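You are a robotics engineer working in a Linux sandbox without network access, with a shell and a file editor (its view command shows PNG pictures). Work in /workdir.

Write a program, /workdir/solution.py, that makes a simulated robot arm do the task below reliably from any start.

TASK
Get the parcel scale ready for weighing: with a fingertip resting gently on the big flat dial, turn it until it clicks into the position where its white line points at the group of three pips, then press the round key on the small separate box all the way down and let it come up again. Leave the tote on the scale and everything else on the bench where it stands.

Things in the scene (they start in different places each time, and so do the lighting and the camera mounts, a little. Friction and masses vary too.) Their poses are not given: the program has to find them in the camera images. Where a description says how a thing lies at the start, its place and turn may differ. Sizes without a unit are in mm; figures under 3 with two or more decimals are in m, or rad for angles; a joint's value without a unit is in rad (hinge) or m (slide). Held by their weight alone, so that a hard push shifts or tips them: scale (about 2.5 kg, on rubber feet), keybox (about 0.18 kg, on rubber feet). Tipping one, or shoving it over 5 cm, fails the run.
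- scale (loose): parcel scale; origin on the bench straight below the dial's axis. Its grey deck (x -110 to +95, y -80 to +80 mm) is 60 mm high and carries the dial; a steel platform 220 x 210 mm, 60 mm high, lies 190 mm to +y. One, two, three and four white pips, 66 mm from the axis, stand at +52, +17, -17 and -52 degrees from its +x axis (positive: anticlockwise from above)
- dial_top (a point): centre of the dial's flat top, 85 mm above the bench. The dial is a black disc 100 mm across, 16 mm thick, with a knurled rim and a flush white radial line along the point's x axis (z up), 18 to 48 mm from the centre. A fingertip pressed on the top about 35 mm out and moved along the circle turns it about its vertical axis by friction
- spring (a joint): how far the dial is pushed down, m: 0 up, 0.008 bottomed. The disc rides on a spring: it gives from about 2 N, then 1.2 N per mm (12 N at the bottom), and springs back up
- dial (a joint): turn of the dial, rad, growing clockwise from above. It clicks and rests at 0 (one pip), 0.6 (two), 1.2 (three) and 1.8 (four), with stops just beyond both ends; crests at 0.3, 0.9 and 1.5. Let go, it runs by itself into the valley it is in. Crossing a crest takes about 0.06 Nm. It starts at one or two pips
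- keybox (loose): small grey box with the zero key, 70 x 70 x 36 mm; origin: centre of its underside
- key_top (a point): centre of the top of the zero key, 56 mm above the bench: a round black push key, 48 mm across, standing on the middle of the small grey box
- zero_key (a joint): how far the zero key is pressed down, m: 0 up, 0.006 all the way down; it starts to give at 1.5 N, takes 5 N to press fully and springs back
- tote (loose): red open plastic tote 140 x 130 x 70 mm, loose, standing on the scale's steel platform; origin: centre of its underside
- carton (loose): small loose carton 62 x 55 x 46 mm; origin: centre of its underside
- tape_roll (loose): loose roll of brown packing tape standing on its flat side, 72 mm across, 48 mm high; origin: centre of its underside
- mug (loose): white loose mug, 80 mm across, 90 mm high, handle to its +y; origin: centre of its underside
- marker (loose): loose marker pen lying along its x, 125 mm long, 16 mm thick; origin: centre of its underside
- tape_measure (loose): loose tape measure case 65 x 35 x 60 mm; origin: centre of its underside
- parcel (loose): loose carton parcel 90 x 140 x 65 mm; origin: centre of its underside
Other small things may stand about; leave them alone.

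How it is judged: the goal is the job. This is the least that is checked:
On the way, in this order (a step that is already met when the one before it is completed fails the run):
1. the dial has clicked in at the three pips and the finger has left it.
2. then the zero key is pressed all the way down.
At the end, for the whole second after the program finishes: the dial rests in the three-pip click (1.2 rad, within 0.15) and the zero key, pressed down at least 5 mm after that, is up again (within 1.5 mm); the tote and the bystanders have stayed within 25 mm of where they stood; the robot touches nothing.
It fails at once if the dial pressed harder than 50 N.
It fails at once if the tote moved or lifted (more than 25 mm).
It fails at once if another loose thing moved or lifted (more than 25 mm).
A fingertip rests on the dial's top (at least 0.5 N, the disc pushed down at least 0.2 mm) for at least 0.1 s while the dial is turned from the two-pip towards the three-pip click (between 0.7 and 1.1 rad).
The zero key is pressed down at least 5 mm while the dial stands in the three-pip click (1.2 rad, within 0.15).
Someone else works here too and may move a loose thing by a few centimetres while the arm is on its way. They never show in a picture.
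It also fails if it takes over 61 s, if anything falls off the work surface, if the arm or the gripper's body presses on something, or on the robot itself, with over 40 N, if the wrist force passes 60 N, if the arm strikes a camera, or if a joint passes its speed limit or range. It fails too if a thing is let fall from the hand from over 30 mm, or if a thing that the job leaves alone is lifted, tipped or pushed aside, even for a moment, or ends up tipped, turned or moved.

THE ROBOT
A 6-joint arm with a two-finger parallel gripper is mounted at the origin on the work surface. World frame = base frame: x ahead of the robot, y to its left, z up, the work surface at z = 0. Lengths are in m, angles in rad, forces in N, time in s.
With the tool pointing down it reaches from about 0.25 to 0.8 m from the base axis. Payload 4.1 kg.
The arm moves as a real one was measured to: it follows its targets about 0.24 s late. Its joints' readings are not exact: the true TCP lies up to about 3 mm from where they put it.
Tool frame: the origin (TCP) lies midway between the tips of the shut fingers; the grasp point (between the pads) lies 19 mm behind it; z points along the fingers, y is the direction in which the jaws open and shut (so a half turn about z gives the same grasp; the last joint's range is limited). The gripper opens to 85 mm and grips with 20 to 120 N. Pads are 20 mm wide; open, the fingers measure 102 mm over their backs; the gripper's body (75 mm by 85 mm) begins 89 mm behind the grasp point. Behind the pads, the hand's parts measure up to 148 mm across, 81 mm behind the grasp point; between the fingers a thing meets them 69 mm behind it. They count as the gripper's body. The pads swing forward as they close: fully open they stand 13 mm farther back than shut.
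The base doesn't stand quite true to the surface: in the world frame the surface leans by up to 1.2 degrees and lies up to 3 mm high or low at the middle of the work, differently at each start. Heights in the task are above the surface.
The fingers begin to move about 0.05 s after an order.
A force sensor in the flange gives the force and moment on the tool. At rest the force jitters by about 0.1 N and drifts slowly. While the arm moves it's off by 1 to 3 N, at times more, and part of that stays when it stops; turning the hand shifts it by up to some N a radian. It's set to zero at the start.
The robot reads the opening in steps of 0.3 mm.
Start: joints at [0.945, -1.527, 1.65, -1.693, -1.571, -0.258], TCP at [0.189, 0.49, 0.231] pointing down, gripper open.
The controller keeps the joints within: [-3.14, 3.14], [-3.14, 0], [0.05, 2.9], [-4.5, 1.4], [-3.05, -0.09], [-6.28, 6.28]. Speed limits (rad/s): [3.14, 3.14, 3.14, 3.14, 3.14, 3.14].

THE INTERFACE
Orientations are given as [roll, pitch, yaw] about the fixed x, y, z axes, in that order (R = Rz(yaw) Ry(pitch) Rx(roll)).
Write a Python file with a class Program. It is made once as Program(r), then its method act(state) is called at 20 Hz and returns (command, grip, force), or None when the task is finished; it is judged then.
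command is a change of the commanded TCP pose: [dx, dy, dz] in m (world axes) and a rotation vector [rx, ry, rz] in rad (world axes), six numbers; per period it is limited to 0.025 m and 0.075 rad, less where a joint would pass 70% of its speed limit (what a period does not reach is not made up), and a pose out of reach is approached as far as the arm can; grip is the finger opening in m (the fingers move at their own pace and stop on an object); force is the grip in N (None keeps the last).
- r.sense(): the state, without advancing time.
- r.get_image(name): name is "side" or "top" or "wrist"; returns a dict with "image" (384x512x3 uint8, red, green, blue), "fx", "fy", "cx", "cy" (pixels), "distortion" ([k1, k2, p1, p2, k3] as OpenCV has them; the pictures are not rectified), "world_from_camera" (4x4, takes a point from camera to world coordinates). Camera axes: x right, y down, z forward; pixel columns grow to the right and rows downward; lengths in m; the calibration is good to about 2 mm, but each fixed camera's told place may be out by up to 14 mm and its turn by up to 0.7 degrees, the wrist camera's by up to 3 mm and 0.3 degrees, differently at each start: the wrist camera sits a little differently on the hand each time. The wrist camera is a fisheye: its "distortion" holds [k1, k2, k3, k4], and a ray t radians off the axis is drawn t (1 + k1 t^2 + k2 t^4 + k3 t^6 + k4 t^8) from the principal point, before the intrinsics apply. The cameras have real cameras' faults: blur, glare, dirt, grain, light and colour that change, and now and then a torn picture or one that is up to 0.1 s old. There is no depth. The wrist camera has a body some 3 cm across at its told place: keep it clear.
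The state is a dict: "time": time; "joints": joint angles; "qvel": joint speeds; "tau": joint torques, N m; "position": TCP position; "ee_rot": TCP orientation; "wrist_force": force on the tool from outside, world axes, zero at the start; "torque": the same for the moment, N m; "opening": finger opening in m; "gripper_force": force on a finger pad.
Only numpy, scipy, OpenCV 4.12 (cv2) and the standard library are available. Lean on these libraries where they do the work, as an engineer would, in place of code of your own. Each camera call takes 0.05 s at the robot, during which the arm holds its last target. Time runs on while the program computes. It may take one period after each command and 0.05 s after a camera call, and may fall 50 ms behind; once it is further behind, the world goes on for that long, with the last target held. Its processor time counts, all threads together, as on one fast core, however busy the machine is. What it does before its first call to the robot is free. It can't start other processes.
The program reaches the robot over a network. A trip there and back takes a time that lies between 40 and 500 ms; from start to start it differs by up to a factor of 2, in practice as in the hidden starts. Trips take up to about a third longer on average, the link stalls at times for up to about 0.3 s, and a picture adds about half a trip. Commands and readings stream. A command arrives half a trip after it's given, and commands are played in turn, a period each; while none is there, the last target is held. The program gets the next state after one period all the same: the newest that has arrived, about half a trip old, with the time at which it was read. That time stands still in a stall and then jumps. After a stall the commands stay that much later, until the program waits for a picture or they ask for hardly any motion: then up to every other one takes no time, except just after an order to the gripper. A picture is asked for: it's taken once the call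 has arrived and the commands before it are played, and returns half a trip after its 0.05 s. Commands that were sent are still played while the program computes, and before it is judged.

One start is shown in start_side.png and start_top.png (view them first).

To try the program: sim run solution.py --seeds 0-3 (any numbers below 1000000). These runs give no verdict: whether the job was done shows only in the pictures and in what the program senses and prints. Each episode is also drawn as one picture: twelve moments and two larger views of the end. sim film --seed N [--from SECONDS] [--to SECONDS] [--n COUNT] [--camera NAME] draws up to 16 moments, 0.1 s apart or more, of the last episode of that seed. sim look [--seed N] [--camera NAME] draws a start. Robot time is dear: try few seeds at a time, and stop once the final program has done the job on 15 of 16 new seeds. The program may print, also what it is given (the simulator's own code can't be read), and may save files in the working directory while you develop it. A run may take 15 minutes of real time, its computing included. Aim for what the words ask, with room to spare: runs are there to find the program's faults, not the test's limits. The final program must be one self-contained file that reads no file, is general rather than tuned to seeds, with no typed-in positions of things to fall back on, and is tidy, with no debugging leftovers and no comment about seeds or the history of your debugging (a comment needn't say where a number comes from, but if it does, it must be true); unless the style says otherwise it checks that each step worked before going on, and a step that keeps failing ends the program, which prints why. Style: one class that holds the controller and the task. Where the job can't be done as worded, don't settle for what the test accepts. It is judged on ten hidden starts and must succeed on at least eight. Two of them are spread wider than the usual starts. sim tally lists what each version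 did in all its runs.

View /workdir/start_side.png

View /workdir/start_top.png

```bash
cd /workdir; ls -la; sim --help; sim run --help; sim look --help; sim film --help; nproc; python3 -V
```

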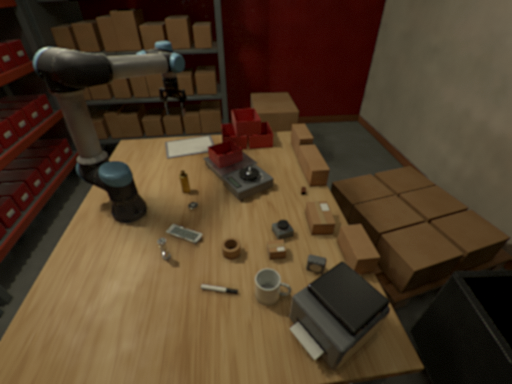

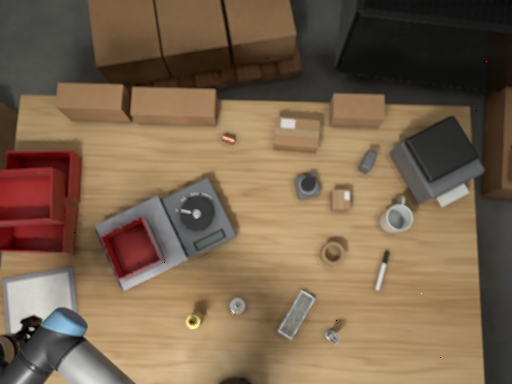

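```text
total 444
drwxr-xr-x  3 agent agent   4096 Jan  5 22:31 .
drwxr-xr-x 23 root  root    4096 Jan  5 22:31 ..
drwxr-xr-x  2 agent agent   4096 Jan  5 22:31 pics
-rw-r--r--  1 agent agent 235785 Jan  1  1970 start_side.png
-rw-r--r--  1 agent agent 203959 Jan  1  1970 start_top.png
usage: sim [-h] {run,look,film,tally} ...

positional arguments:
  {run,look,film,tally}

options:
  -h, --help            show this help message and exit
usage: sim run [-h] [--seeds SEEDS] [--film] program

positional arguments:
  program

options:
  -h, --help     show this help message and exit
  --seeds SEEDS
  --film
usage: sim look [-h] [--seed SEED] [--camera CAMERA]

options:
  -h, --help       show this help message and exit
  --seed SEED
  --camera CAMERA
usage: sim film [-h] [--seed SEED] [--from START] [--to STOP] [--n N]
                [--camera CAMERA]

options:
  -h, --help       show this help message and exit
  --seed SEED
  --from START
  --to STOP
  --n N
  --camera CAMERA
4
Python 3.13.15
```

```bash
cd /workdir; for s in 1 2 3 4 5 6; do sim look --seed $s --camera top; done; sim look --seed 1 --camera wrist; ls pics; python3 -c "import cv2,scipy;print(cv2.__version__)"
```

```text
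picture: /workdir/pics/look_1.png
picture: /workdir/pics/look_2.png
picture: /workdir/pics/look_3.png
picture: /workdir/pics/look_4.png
picture: /workdir/pics/look_5.png
picture: /workdir/pics/look_6.png
picture: /workdir/pics/look_7.png
look_1.png
look_2.png
look_3.png
look_4.png
look_5.png
look_6.png
look_7.png
4.12.0
```

```bash
cd /workdir; python3 -c "
import cv2,numpy as np
im=[cv2.imread(f'pics/look_{i}.png') for i in range(1,8)]
print([i.shape for i in im])
cv2.imwrite('m.png',np.vstack([np.hstack(im[:3]),np.hstack(im[3:6])]))"
```

View /workdir/m.png

View /workdir/pics/look_7.png

```text
[(384, 512, 3), (384, 512, 3), (384, 512, 3), (384, 512, 3), (384, 512, 3), (384, 512, 3), (384, 512, 3)]
```

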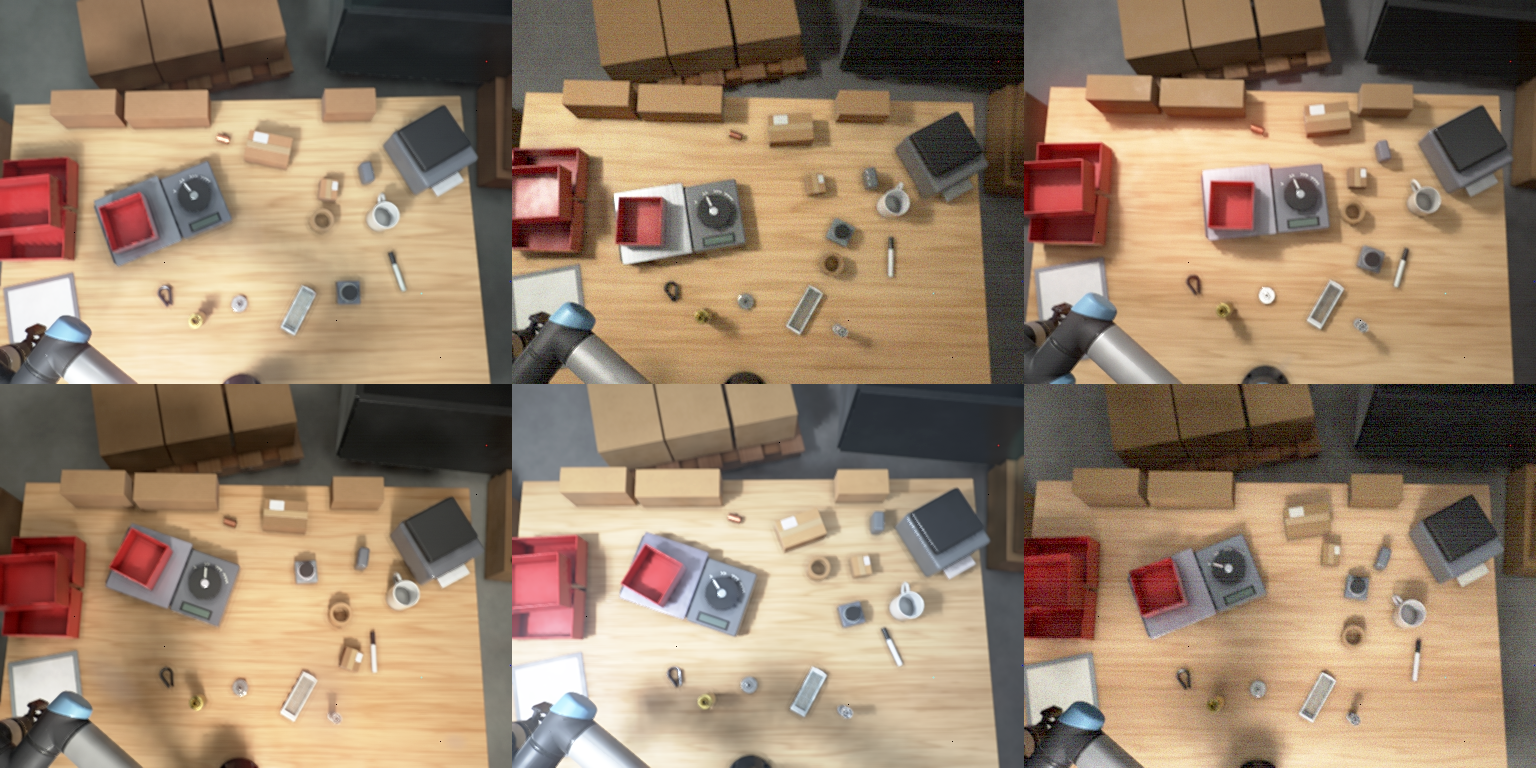

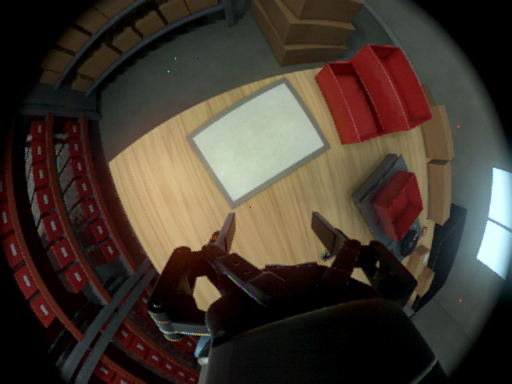

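```bash
cd /workdir; mkdir -p data; cat > probe.py <<'E'
import numpy as np, pickle, time
class Program:
    def __init__(s,r):
        s.r=r
    def act(s,st):
        np.set_printoptions(precision=4,suppress=True)
        print(st)
        d={}
        for n in ['top','side','wrist']:
            d[n]=s.r.get_image(n)
            print(n,{k:v for k,v in d[n].items() if k!='image'}, s.r.sense()['time'])
        d['st']=st
        pickle.dump(d,open('data/p_%d.pkl'%(time.time()*1000),'wb'))
        return None
E
sim run probe.py --seeds 0-1; ls data
```

```text
seed 0: ran (1.67 s)
  peaks (forces smoothed over 0.04 s; joint_speed as a share of its limit): {'wrist_N': 0.02, 'joint_speed': 0.0}
  printed:
    {'time': 0.0, 'joints': array([ 0.9449, -1.5271,  1.6496, -1.6932, -1.5708, -0.2581]), 'qvel': array([ 0.0017, -0.0009, -0.0028, -0.0021, -0.0024, -0.0004]), 'tau': array([ -0.0061, -25.1893, -22.9327,  -2.5504,  -0.0189,   0.0158]), 'position': array([0.1888, 0.4899, 0.2312]), 'ee_rot': array([-3.1416,  0.0001,  1.203 ]), 'wrist_force': array([0., 0., 0.]), 'torque': array([-0.0001, -0.0009,  0.0006]), 'gripper_force': 0.0, 'opening': 0.085386}
    top {'fx': 472.0, 'fy': 472.0, 'cx': 259.41999999999996, 'cy': 197.34, 'distortion': array([0., 0., 0., 0., 0.]), 'world_from_camera': array([[-0.013 , -0.9846,  0.1741,  0.3549],
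           [-0.9999,  0.0147,  0.0083, -0.0852],
           [-0.0107, -0.1739, -0.9847,  1.4797],
           [ 0.    ,  0.    ,  0.    ,  1.    ]])} 0.0917
    side {'fx': 267.4285714285714, 'fy': 267.4285714285714, 'cx': 257.1, 'cy': 196.29999999999998, 'distortion': array([-0.0298,  0.    ,  0.    ,  0.    ,  0.    ]), 'world_from_camera': array([[ 0.9921, -0.0791,  0.0978,  0.4856],
           [-0.1258, -0.6157,  0.7779, -0.9555],
           [-0.0013, -0.784 , -0.6208,  0.7845],
           [ 0.    ,  0.    ,  0.    ,  1.    ]])} 0.2083
    wrist {'fx': 171.12800000000001, 'fy': 171.41600000000003, 'cx': 255.108, 'cy': 195.244, 'distortion': array([-0.0185, -0.0069,  0.0015, -0.0001]), 'world_from_camera': array([[ 0.9326, -0.3513, -0.0822,  0.1914],
           [-0.3608, -0.9082, -0.2119,  0.5614],
           [-0.0002,  0.2273, -0.9738,  0.4191],
           [ 0.    ,  0.    ,  0.    ,  1.    ]])} 0.35
seed 1: ran (1.74 s)
  peaks (forces smoothed over 0.04 s; joint_speed as a share of its limit): {'wrist_N': 0.02, 'joint_speed': 0.0}
  printed:
    {'time': 0.0, 'joints': array([ 0.9449, -1.5271,  1.6496, -1.6932, -1.5708, -0.2581]), 'qvel': array([-0.0007,  0.0008, -0.003 , -0.0003,  0.004 ,  0.0031]), 'tau': array([ -0.4646, -24.4435, -22.992 ,  -2.5769,   0.0146,   0.0369]), 'position': array([0.1888, 0.4899, 0.2312]), 'ee_rot': array([-3.1416,  0.0001,  1.203 ]), 'wrist_force': array([0., 0., 0.]), 'torque': array([0.0109, 0.0072, 0.0041]), 'gripper_force': 0.0, 'opening': 0.085386}
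    top {'fx': 472.0, 'fy': 472.0, 'cx': 259.41999999999996, 'cy': 197.34, 'distortion': array([0., 0., 0., 0., 0.]), 'world_from_camera': array([[-0.0201, -0.9862,  0.1644,  0.3509],
           [-0.9998,  0.0211,  0.0045, -0.0538],
           [-0.0079, -0.1642, -0.9864,  1.4965],
           [ 0.    ,  0.    ,  0.    ,  1.    ]])} 0.1083
    side {'fx': 267.4285714285714, 'fy': 267.4285714285714, 'cx': 257.1, 'cy': 196.29999999999998, 'distortion': array([-0.0298,  0.    ,  0.    ,  0.    ,  0.    ]), 'world_from_camera': array([[ 0.9877, -0.1281,  0.0893,  0.4981],
           [-0.1507, -0.6334,  0.759 , -0.9319],
           [-0.0407, -0.7631, -0.645 ,  0.8106],
           [ 0.    ,  0.    ,  0.    ,  1.    ]])} 0.2667
    wrist {'fx': 171.12800000000001, 'fy': 171.41600000000003, 'cx': 255.108, 'cy': 195.244, 'distortion': array([-0.0185, -0.0069,  0.0015, -0.0001]), 'world_from_camera': array([[ 0.9326, -0.3513, -0.0822,  0.1914],
           [-0.3608, -0.9082, -0.2119,  0.5614],
           [-0.0002,  0.2273, -0.9738,  0.4191],
           [ 0.    ,  0.    ,  0.    ,  1.    ]])} 0.4167
2 run
p_1799188532850.pkl
p_1799188533488.pkl
```

```bash
cd /workdir; mkdir -p tops; for s in $(seq 10 39); do p=$(sim look --seed $s --camera top | awk '{print $2}'); cp $p tops/$s.png; done; python3 -c "
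import cv2,numpy as np
im=[cv2.imread(f'tops/{i}.png')[90:360,90:440] for i in range(10,40)]
cv2.imwrite('m.png',np.vstack([np.hstack(im[i:i+5]) for i in range(0,30,5)]))"; sim tally
```

View /workdir/m.png

```text
version 1, probe.py: 2 runs, on seeds 0-1; peak wrist force 0 N, highest fall 0 mm, largest shift of a thing to be left alone 0 mm
The program as it stands hasn't run.
```

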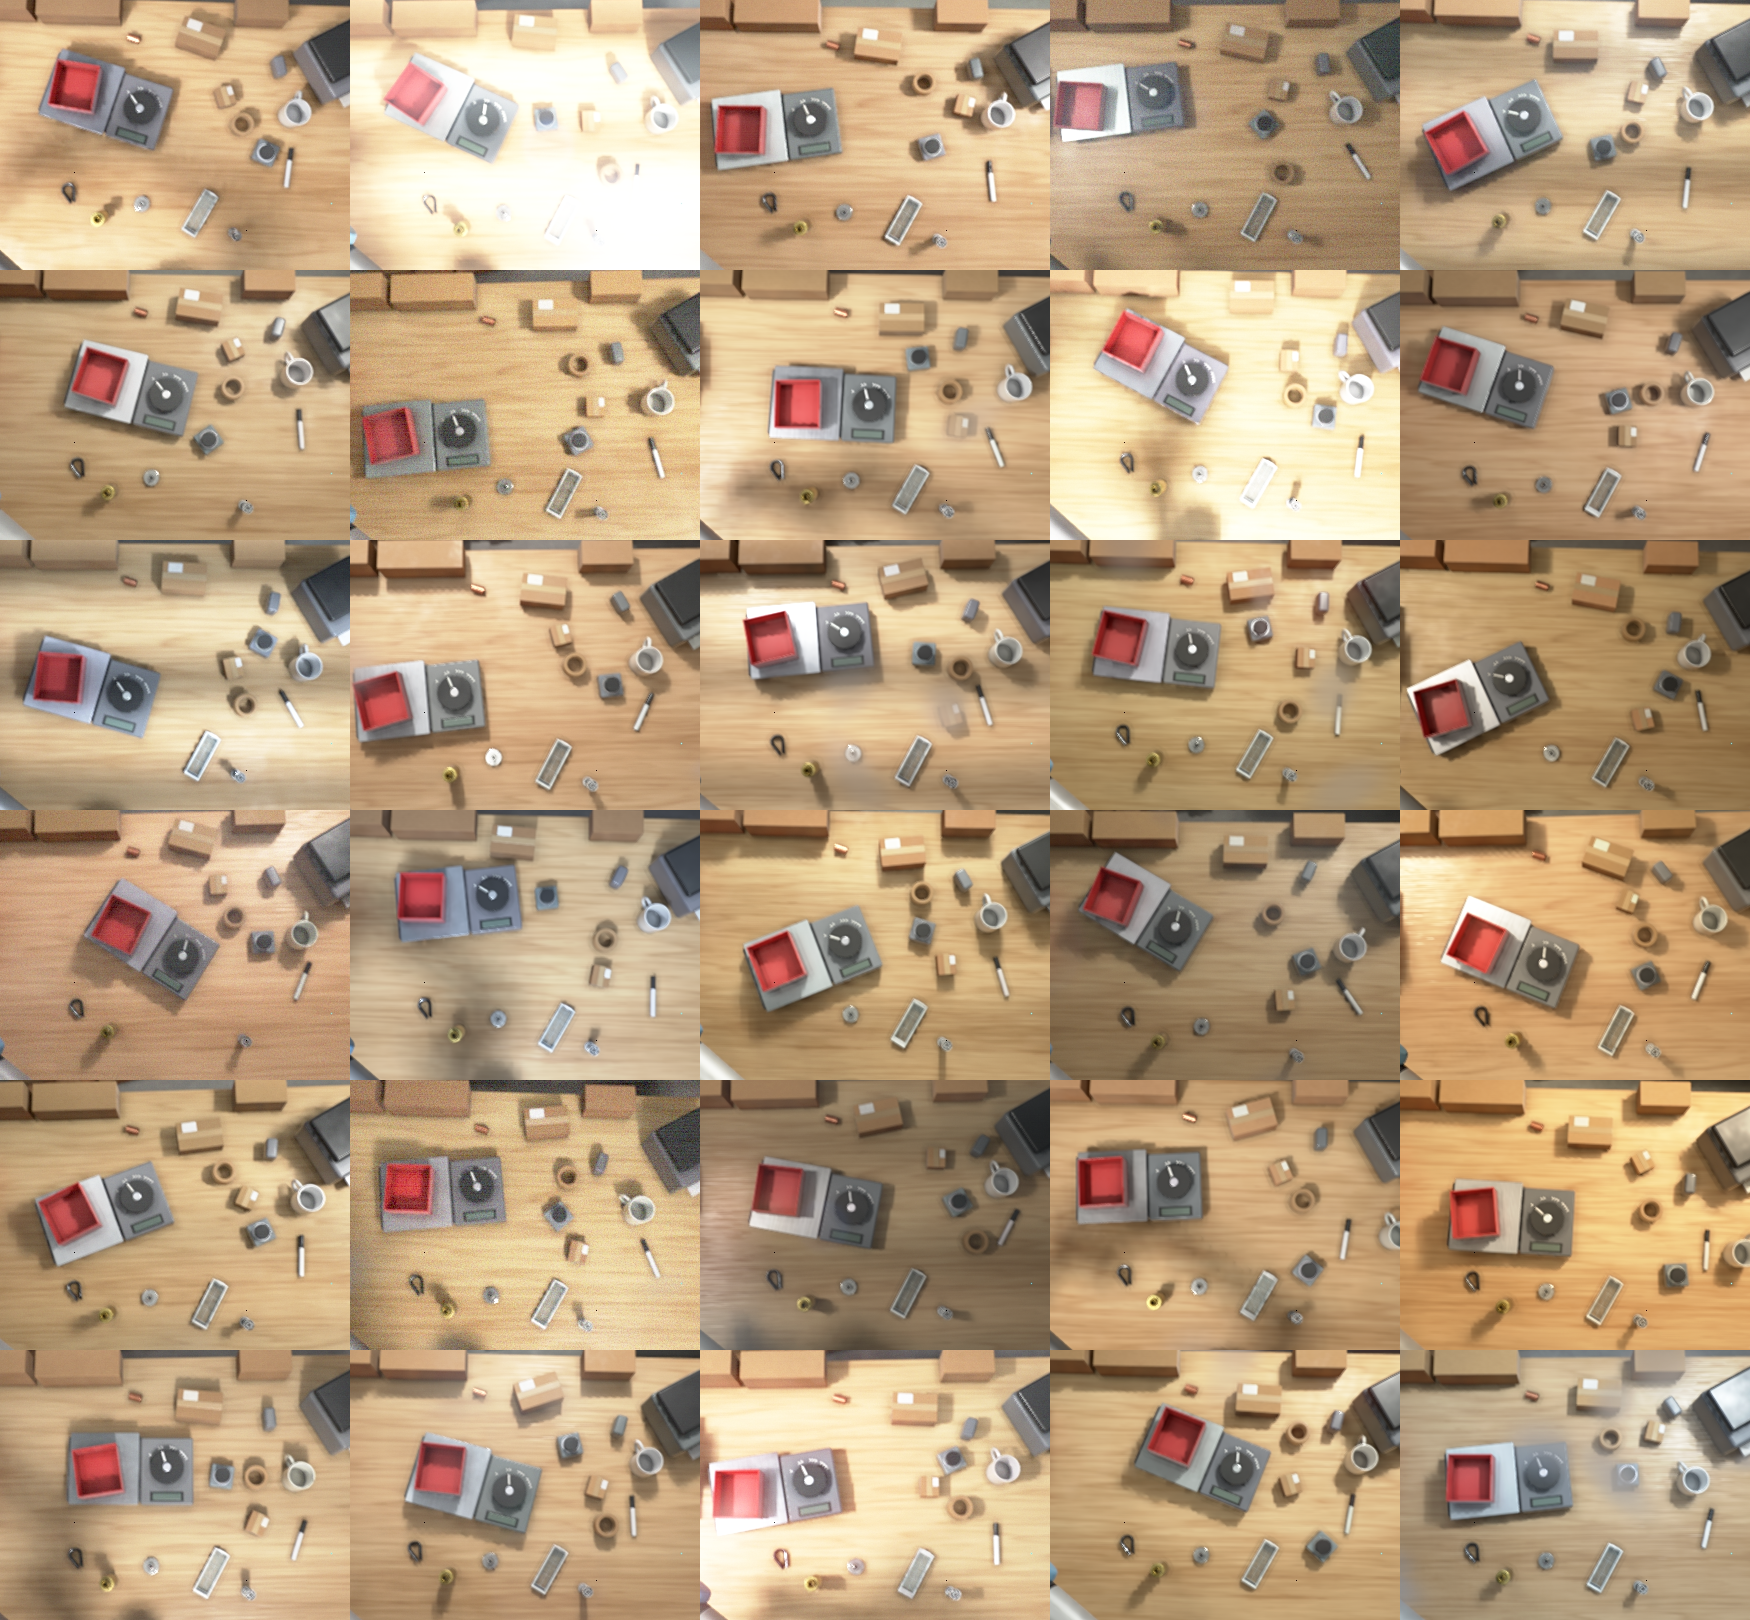

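```bash
cd /workdir; cat > vis.py <<'E'
import numpy as np, cv2
def project(shot,pts):
    T=shot['world_from_camera']; c=(pts-T[:3,3])@T[:3,:3]
    k=shot['distortion']; rho=np.hypot(c[...,0],c[...,1])+1e-9
    if len(k)==4:
        t=np.arctan2(rho,c[...,2]); d=t*np.polyval([*k[::-1],1],t*t)
    else:
        t=rho/c[...,2]; d=t*np.polyval([k[4],k[1],k[0],1],t*t)
    return (shot['fx']*d*c[...,0]/rho+shot['cx']).astype('f4'),(shot['fy']*d*c[...,1]/rho+shot['cy']).astype('f4')
def plan(shot,c,half,res):
    hx,hy=np.broadcast_to(half,2)
    xs=np.arange(-round(hx/res),round(hx/res)+1)*res; ys=np.arange(-round(hy/res),round(hy/res)+1)*res
    X,Y=np.meshgrid(-xs,-ys,indexing='ij'); P=np.dstack([X,Y,0*X])+c
    return cv2.remap(shot['image'],*project(shot,P),cv2.INTER_LINEAR,borderMode=cv2.BORDER_REPLICATE).astype('f4'),P
def rings(ch,res,edges,vals,floor):
    n=int(edges[-1]/res); r=np.hypot(*np.mgrid[-n:n+1,-n:n+1])*res
    m=(r<edges[-1]).astype('f4'); m/=m.sum()
    t=np.array(list(vals)+[0],'f4')[np.searchsorted(edges,r)]
    t-=(t*m).sum(); t/=np.sqrt((t*t*m).sum())
    mean=cv2.filter2D(ch,-1,m); var=cv2.filter2D(ch*ch,-1,m)-mean**2
    return cv2.filter2D(ch,-1,t*m)/np.sqrt(np.maximum(var,0)+floor**2)
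def chans(v):
    v=cv2.GaussianBlur(v,(0,0),.7)+8
    return np.log(v.mean(2)),np.log(v[...,0]/v[...,2])
def dial_score(v,res):
    L,W=chans(v)
    return rings(L,res,[.011,.05,.074],[2,0,1],.03)
def key_score(v,res):
    L,W=chans(v)
    a=rings(L,res,[.024,.035],[0,1],.03); b=rings(W,res,[.04,.062],[0,1],.03);c=rings(L,res,[.024,.04,.06],[0,1,1.6],.03)
    return (a+b+c)/3
def peaks(S,P,res,n=3):
    S=S.copy();o=[]
    for _ in range(n):
        i,j=np.unravel_index(S.argmax(),S.shape);o.append((S[i,j],P[i,j]));cv2.circle(S,(int(j),int(i)),int(.06/res),-1,-1)
    return o
E
cat > t1.py <<'E'
from vis import *
import pickle,glob,time
np.set_printoptions(precision=2,suppress=True)
sh=pickle.load(open(sorted(glob.glob('data/p_*'))[0],'rb'))['top']
for s in range(10,40):
    sh['image']=cv2.imread(f'tops/{s}.png')[...,::-1].copy()
    out=[]
    for z,f in((.085,dial_score),(.05,key_score)):
        v,P=plan(sh,[.52,0,z],(.34,.6),.004)
        out+=['%.2f %s'%(a,b[:2]) for a,b in peaks(f(v,.004),P,.004,2)]+['|']
    print(s,*out)
E
python3 t1.py
```

```text
10 0.73 [0.59 0.04] 0.60 [ 0.63 -0.22] | 0.71 [ 0.45 -0.34] 0.60 [ 0.56 -0.44] |
11 0.64 [0.55 0.06] 0.55 [0.86 0.5 ] | 0.76 [ 0.56 -0.13] 0.66 [ 0.54 -0.49] |
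12 0.64 [0.48 0.6 ] 0.60 [ 0.65 -0.19] | 0.69 [ 0.47 -0.24] 0.65 [0.31 0.26] |
13 0.61 [ 0.71 -0.37] 0.57 [ 0.38 -0.25] | 0.81 [ 0.54 -0.19] 0.66 [0.32 0.24] |
14 0.61 [0.56 0.09] 0.57 [ 0.86 -0.36] | 0.67 [ 0.46 -0.15] 0.62 [0.29 0.04] |
15 0.62 [ 0.54 -0.22] 0.60 [ 0.86 -0.38] | 0.71 [ 0.4  -0.16] 0.58 [0.33 0.24] |
16 0.74 [0.43 0.14] 0.63 [0.18 0.6 ] | 0.67 [ 0.4  -0.22] 0.66 [ 0.51 -0.48] |
17 0.67 [ 0.5  -0.05] 0.60 [ 0.7  -0.34] | 0.84 [ 0.66 -0.2 ] 0.60 [ 0.71 -0.36] |
18 0.75 [0.58 0.04] 0.54 [ 0.55 -0.27] | 0.74 [ 0.47 -0.37] 0.55 [0.34 0.23] |
19 0.69 [0.47 0.6 ] 0.63 [0.56 0.11] | 0.69 [0.27 0.04] 0.67 [ 0.54 -0.45] |
20 0.70 [0.45 0.09] 0.63 [0.18 0.6 ] | 0.79 [ 0.6  -0.34] 0.68 [ 0.52 -0.47] |
21 0.62 [0.45 0.15] 0.56 [ 0.51 -0.22] | 0.81 [ 0.47 -0.33] 0.61 [ 0.55 -0.44] |
22 0.61 [0.86 0.12] 0.60 [ 0.54 -0.22] | 0.75 [ 0.57 -0.22] 0.67 [ 0.18 -0.28] |
23 0.67 [0.58 0.04] 0.62 [ 0.37 -0.24] | 0.59 [ 0.65 -0.18] 0.57 [0.34 0.25] |
24 0.62 [ 0.62 -0.26] 0.57 [0.5  0.13] | 0.83 [ 0.47 -0.35] 0.59 [ 0.56 -0.43] |
25 0.67 [ 0.46 -0.08] 0.60 [ 0.57 -0.23] | 0.73 [ 0.51 -0.34] 0.71 [ 0.53 -0.46] |
26 0.79 [0.66 0.04] 0.61 [ 0.86 -0.39] | 0.84 [ 0.66 -0.13] 0.62 [ 0.58 -0.47] |
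27 0.64 [0.52 0.03] 0.56 [ 0.52 -0.2 ] | 0.74 [ 0.54 -0.21] 0.64 [ 0.59 -0.42] |
28 0.65 [ 0.58 -0.2 ] 0.60 [0.18 0.6 ] | 0.67 [ 0.45 -0.31] 0.65 [ 0.49 -0.45] |
29 0.73 [0.18 0.6 ] 0.61 [0.45 0.03] | 0.78 [ 0.41 -0.28] 0.63 [ 0.58 -0.48] |
30 0.71 [0.45 0.6 ] 0.64 [0.56 0.06] | 0.70 [ 0.45 -0.32] 0.65 [0.29 0.25] |
31 0.75 [0.6  0.08] 0.56 [0.48 0.6 ] | 0.79 [ 0.51 -0.16] 0.68 [ 0.51 -0.42] |
32 0.60 [0.53 0.01] 0.55 [ 0.4  -0.38] | 0.81 [ 0.54 -0.32] 0.66 [0.32 0.24] |
33 0.62 [0.61 0.09] 0.55 [ 0.55 -0.3 ] | 0.80 [ 0.33 -0.31] 0.64 [0.33 0.24] |
34 0.63 [0.18 0.6 ] 0.62 [0.5 0.6] | 0.74 [ 0.32 -0.36] 0.62 [ 0.18 -0.24] |
35 0.72 [ 0.56 -0.04] 0.60 [ 0.86 -0.3 ] | 0.77 [ 0.54 -0.21] 0.66 [0.29 0.24] |
36 0.61 [ 0.36 -0.3 ] 0.61 [ 0.6  -0.19] | 0.68 [ 0.63 -0.21] 0.67 [0.27 0.05] |
37 0.73 [0.18 0.6 ] 0.61 [0.52 0.13] | 0.81 [ 0.58 -0.31] 0.67 [ 0.54 -0.46] |
38 0.61 [ 0.64 -0.27] 0.57 [ 0.3  -0.32] | 0.79 [ 0.31 -0.35] 0.63 [0.28 0.02] |
39 0.65 [0.18 0.6 ] 0.65 [ 0.86 -0.26] | 0.68 [ 0.52 -0.43] 0.66 [0.27 0.04] |
```

```bash
cd /workdir; python3 - <<'E'
s=open('vis.py').read()
a=s.index('def rings'); b=s.index('def peaks')
s=s[:a]+'''def step(ch,res,r0,r1,r2,floor=.03):
    n=int(r2/res); r=np.hypot(*np.mgrid[-n:n+1,-n:n+1])*res
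    m=((r>=r0)&(r<r2)).astype('f4'); m/=m.sum()
    t=np.clip((r-r1)/res,-1,1).astype('f4')
    t-=(t*m).sum(); t/=np.sqrt((t*t*m).sum())
    mean=cv2.filter2D(ch,-1,m); var=cv2.filter2D(ch*ch,-1,m)-mean**2
    return cv2.filter2D(ch,-1,t*m)/np.sqrt(np.maximum(var,0)+floor**2)
def chans(v):
    v=cv2.GaussianBlur(v,(0,0),.7)+8
    return np.log(v.mean(2)),np.log(v[...,0]/v[...,2])
def dial_score(v,res):
    L,W=chans(v)
    n=2*round(.009/res)+1
    Lo=cv2.morphologyEx(L,cv2.MORPH_OPEN,cv2.getStructuringElement(cv2.MORPH_ELLIPSE,(n,n)))
    return (-step(L,res,0,.012,.04)+step(Lo,res,.02,.05,.074))/2
def key_score(v,res):
    L,W=chans(v)
    return (step(L,res,0,.024,.035)+step(W,res,0,.04,.062)+step(L,res,0,.032,.06))/3
'''+s[b:]
open('vis.py','w').write(s)
E
python3 t1.py
```

```text
10 0.82 [0.59 0.04] 0.63 [ 0.63 -0.23] | 0.70 [ 0.45 -0.34] 0.65 [ 0.57 -0.44] |
11 0.72 [0.55 0.06] 0.44 [0.21 0.6 ] | 0.75 [ 0.56 -0.13] 0.68 [ 0.54 -0.49] |
12 0.75 [0.55 0.13] 0.57 [ 0.86 -0.28] | 0.69 [ 0.47 -0.23] 0.68 [0.31 0.26] |
13 0.72 [0.64 0.15] 0.54 [ 0.64 -0.24] | 0.82 [ 0.54 -0.19] 0.69 [0.31 0.24] |
14 0.72 [0.56 0.09] 0.51 [0.46 0.6 ] | 0.68 [ 0.46 -0.15] 0.64 [0.29 0.04] |
15 0.72 [ 0.54 -0.04] 0.56 [ 0.86 -0.38] | 0.71 [ 0.4  -0.16] 0.60 [0.32 0.24] |
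16 0.82 [0.43 0.14] 0.59 [ 0.5  -0.43] | 0.71 [ 0.51 -0.48] 0.66 [ 0.4  -0.22] |
17 0.81 [ 0.5  -0.04] 0.57 [ 0.44 -0.32] | 0.85 [ 0.66 -0.2 ] 0.64 [ 0.55 -0.5 ] |
18 0.81 [0.58 0.04] 0.44 [ 0.55 -0.28] | 0.74 [ 0.47 -0.37] 0.56 [0.34 0.23] |
19 0.80 [0.56 0.11] 0.61 [0.47 0.6 ] | 0.72 [ 0.54 -0.45] 0.72 [0.27 0.04] |
20 0.80 [0.44 0.08] 0.52 [ 0.42 -0.26] | 0.80 [ 0.6  -0.34] 0.72 [ 0.52 -0.47] |
21 0.76 [0.46 0.15] 0.44 [0.86 0.56] | 0.82 [ 0.47 -0.33] 0.66 [ 0.55 -0.44] |
22 0.59 [0.86 0.12] 0.56 [0.64 0.03] | 0.76 [ 0.57 -0.22] 0.68 [ 0.18 -0.28] |
23 0.80 [0.58 0.04] 0.51 [ 0.86 -0.37] | 0.59 [ 0.58 -0.47] 0.58 [0.34 0.25] |
24 0.72 [0.5  0.14] 0.57 [0.86 0.09] | 0.84 [ 0.47 -0.35] 0.63 [ 0.56 -0.43] |
25 0.79 [ 0.47 -0.08] 0.46 [ 0.18 -0.26] | 0.76 [ 0.53 -0.46] 0.73 [ 0.51 -0.34] |
26 0.85 [0.66 0.04] 0.57 [0.21 0.6 ] | 0.84 [ 0.66 -0.13] 0.65 [ 0.58 -0.47] |
27 0.75 [0.52 0.03] 0.49 [ 0.86 -0.38] | 0.76 [ 0.54 -0.21] 0.68 [ 0.59 -0.42] |
28 0.76 [0.56 0.09] 0.47 [ 0.58 -0.19] | 0.70 [ 0.49 -0.45] 0.66 [ 0.45 -0.31] |
29 0.76 [0.45 0.03] 0.69 [0.18 0.6 ] | 0.78 [ 0.41 -0.28] 0.68 [ 0.58 -0.48] |
30 0.78 [0.56 0.05] 0.61 [ 0.86 -0.28] | 0.69 [ 0.45 -0.32] 0.67 [0.29 0.25] |
31 0.83 [0.59 0.08] 0.46 [0.86 0.24] | 0.81 [ 0.51 -0.16] 0.72 [ 0.51 -0.42] |
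32 0.78 [0.53 0.01] 0.53 [ 0.68 -0.27] | 0.81 [ 0.54 -0.32] 0.68 [0.32 0.24] |
33 0.79 [0.61 0.09] 0.55 [ 0.64 -0.24] | 0.79 [ 0.33 -0.31] 0.69 [ 0.43 -0.6 ] |
34 0.72 [0.49 0.02] 0.51 [0.86 0.14] | 0.74 [ 0.32 -0.36] 0.64 [ 0.18 -0.24] |
35 0.83 [ 0.56 -0.04] 0.51 [ 0.86 -0.38] | 0.76 [ 0.54 -0.21] 0.68 [0.29 0.24] |
36 0.74 [ 0.48 -0.01] 0.47 [ 0.86 -0.36] | 0.68 [0.27 0.05] 0.68 [ 0.63 -0.21] |
37 0.75 [0.18 0.6 ] 0.74 [0.52 0.14] | 0.82 [ 0.58 -0.31] 0.70 [ 0.54 -0.46] |
38 0.70 [ 0.55 -0.1 ] 0.45 [ 0.64 -0.27] | 0.81 [ 0.31 -0.35] 0.64 [0.28 0.02] |
39 0.58 [ 0.86 -0.27] 0.58 [0.54 0.03] | 0.73 [ 0.52 -0.43] 0.67 [0.27 0.04] |
```

```bash
cd /workdir; cat vis.py > probe.py; cat >> probe.py <<'E'
import pickle,time
from scipy.spatial.transform import Rotation as Ro
class Program:
    def __init__(s,r):
        s.r=r; s.g=s.run(); s.log=[]; s.shots=[]; s.cmd=None
    def act(s,st):
        s.st=st
        if s.cmd is None: s.cmd=np.r_[st['position'],st['ee_rot'][2]]
        s.log.append(np.r_[st['time'],s.cmd,st['position'],st['wrist_force'],st['torque']])
        t=next(s.g,None)
        if t is None:
            pickle.dump((s.shots,np.array(s.log)),open('data/q_%d.pkl'%(time.time()*1000),'wb')); return None
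        d=t-s.cmd; s.cmd=t
        return np.r_[d[:3],0,0,d[3]],0.,20.
    def move(s,t,v=.25):
        a=s.cmd.copy(); t=np.array(t); n=int(20*max(1.5*np.linalg.norm((t-a)[:3])/v,1.5*abs(t-a)[3]/1.0,.4))+1
        for i in range(1,n+1):
            u=i/n; yield a+(t-a)*u*u*(3-2*u)
    def wait(s,T):
        for i in range(int(T*20)): yield s.cmd.copy()
    def snap(s,n):
        d=s.r.get_image(n); d['name']=n; d['st']=s.r.sense(); s.shots.append(d); return d
    def run(s):
        sh=s.snap('top'); s.snap('side')
        v,P=plan(sh,[.52,0,.085],(.24,.4),.004); d=peaks(dial_score(v,.004),P,.004)[0][1]
        v,P=plan(sh,[.52,-.15,.05],(.24,.22),.004); k=peaks(key_score(v,.004),P,.004)[0][1]
        print(d,k)
        for p in ([d[0]-.07,d[1],.24,0],[d[0]-.08,d[1],.14,0],[d[0]-.02,d[1],.14,0]):
            yield from s.move(p); yield from s.wait(.8); s.snap('wrist')
        yield from s.move([d[0]-.03,d[1],.105,0]); yield from s.wait(1); s.snap('wrist')
        f0=s.st['wrist_force'][2]
        while s.st['wrist_force'][2]-f0<5 and s.cmd[2]>.07: yield s.cmd-[0,0,.00025,0]
        yield from s.wait(1.5); s.snap('wrist')
        yield from s.move([*s.cmd[:2],.2,0])
        for p in ([.42,-.22,.25,0],[k[0]-.07,k[1],.15,0]):
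            yield from s.move(p); yield from s.wait(.8); s.snap('wrist')
E
sim run probe.py --seeds 11; sim run probe.py --seeds 39;  sim run probe.py --seeds 23; sim run probe.py --seeds 16
python3 -c "
import cv2,numpy as np,pickle,glob
R=[]
for f in sorted(glob.glob('data/q_*')):
    S,L=pickle.load(open(f,'rb')); R.append(np.hstack([S[i]['image'][...,::-1] for i in (3,6,7,8)]))
cv2.imwrite('m.png',np.vstack(R))"
```

View /workdir/m.png

```text
seed 11: ran (23.12 s)
  peaks (forces smoothed over 0.04 s; joint_speed as a share of its limit): {'wrist_N': 7.97, 'joint_speed': 0.19}
  printed:
    [0.544 0.06  0.085] [ 0.556 -0.13   0.05 ]
seed 11 drawn, picture: /workdir/pics/film_3_11.png
1 run
seed 39: ran (28.88 s)
  peaks (forces smoothed over 0.04 s; joint_speed as a share of its limit): {'wrist_N': 0.88, 'joint_speed': 0.28}
  printed:
    [ 0.76  -0.4    0.085] [0.28  0.006 0.05 ]
seed 39 drawn, picture: /workdir/pics/film_4_39.png
1 run
seed 23: ran (22.55 s)
  peaks (forces smoothed over 0.04 s; joint_speed as a share of its limit): {'wrist_N': 8.55, 'joint_speed': 0.19}
  printed:
    [0.572 0.016 0.085] [ 0.648 -0.198  0.05 ]
seed 23 drawn, picture: /workdir/pics/film_5_23.png
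1 run
seed 16: ran (21.81 s)
  peaks (forces smoothed over 0.04 s; joint_speed as a share of its limit): {'wrist_N': 8.9, 'joint_speed': 0.2}
  printed:
    [0.44  0.124 0.085] [ 0.408 -0.234  0.05 ]
seed 16 drawn, picture: /workdir/pics/film_6_16.png
1 run
```

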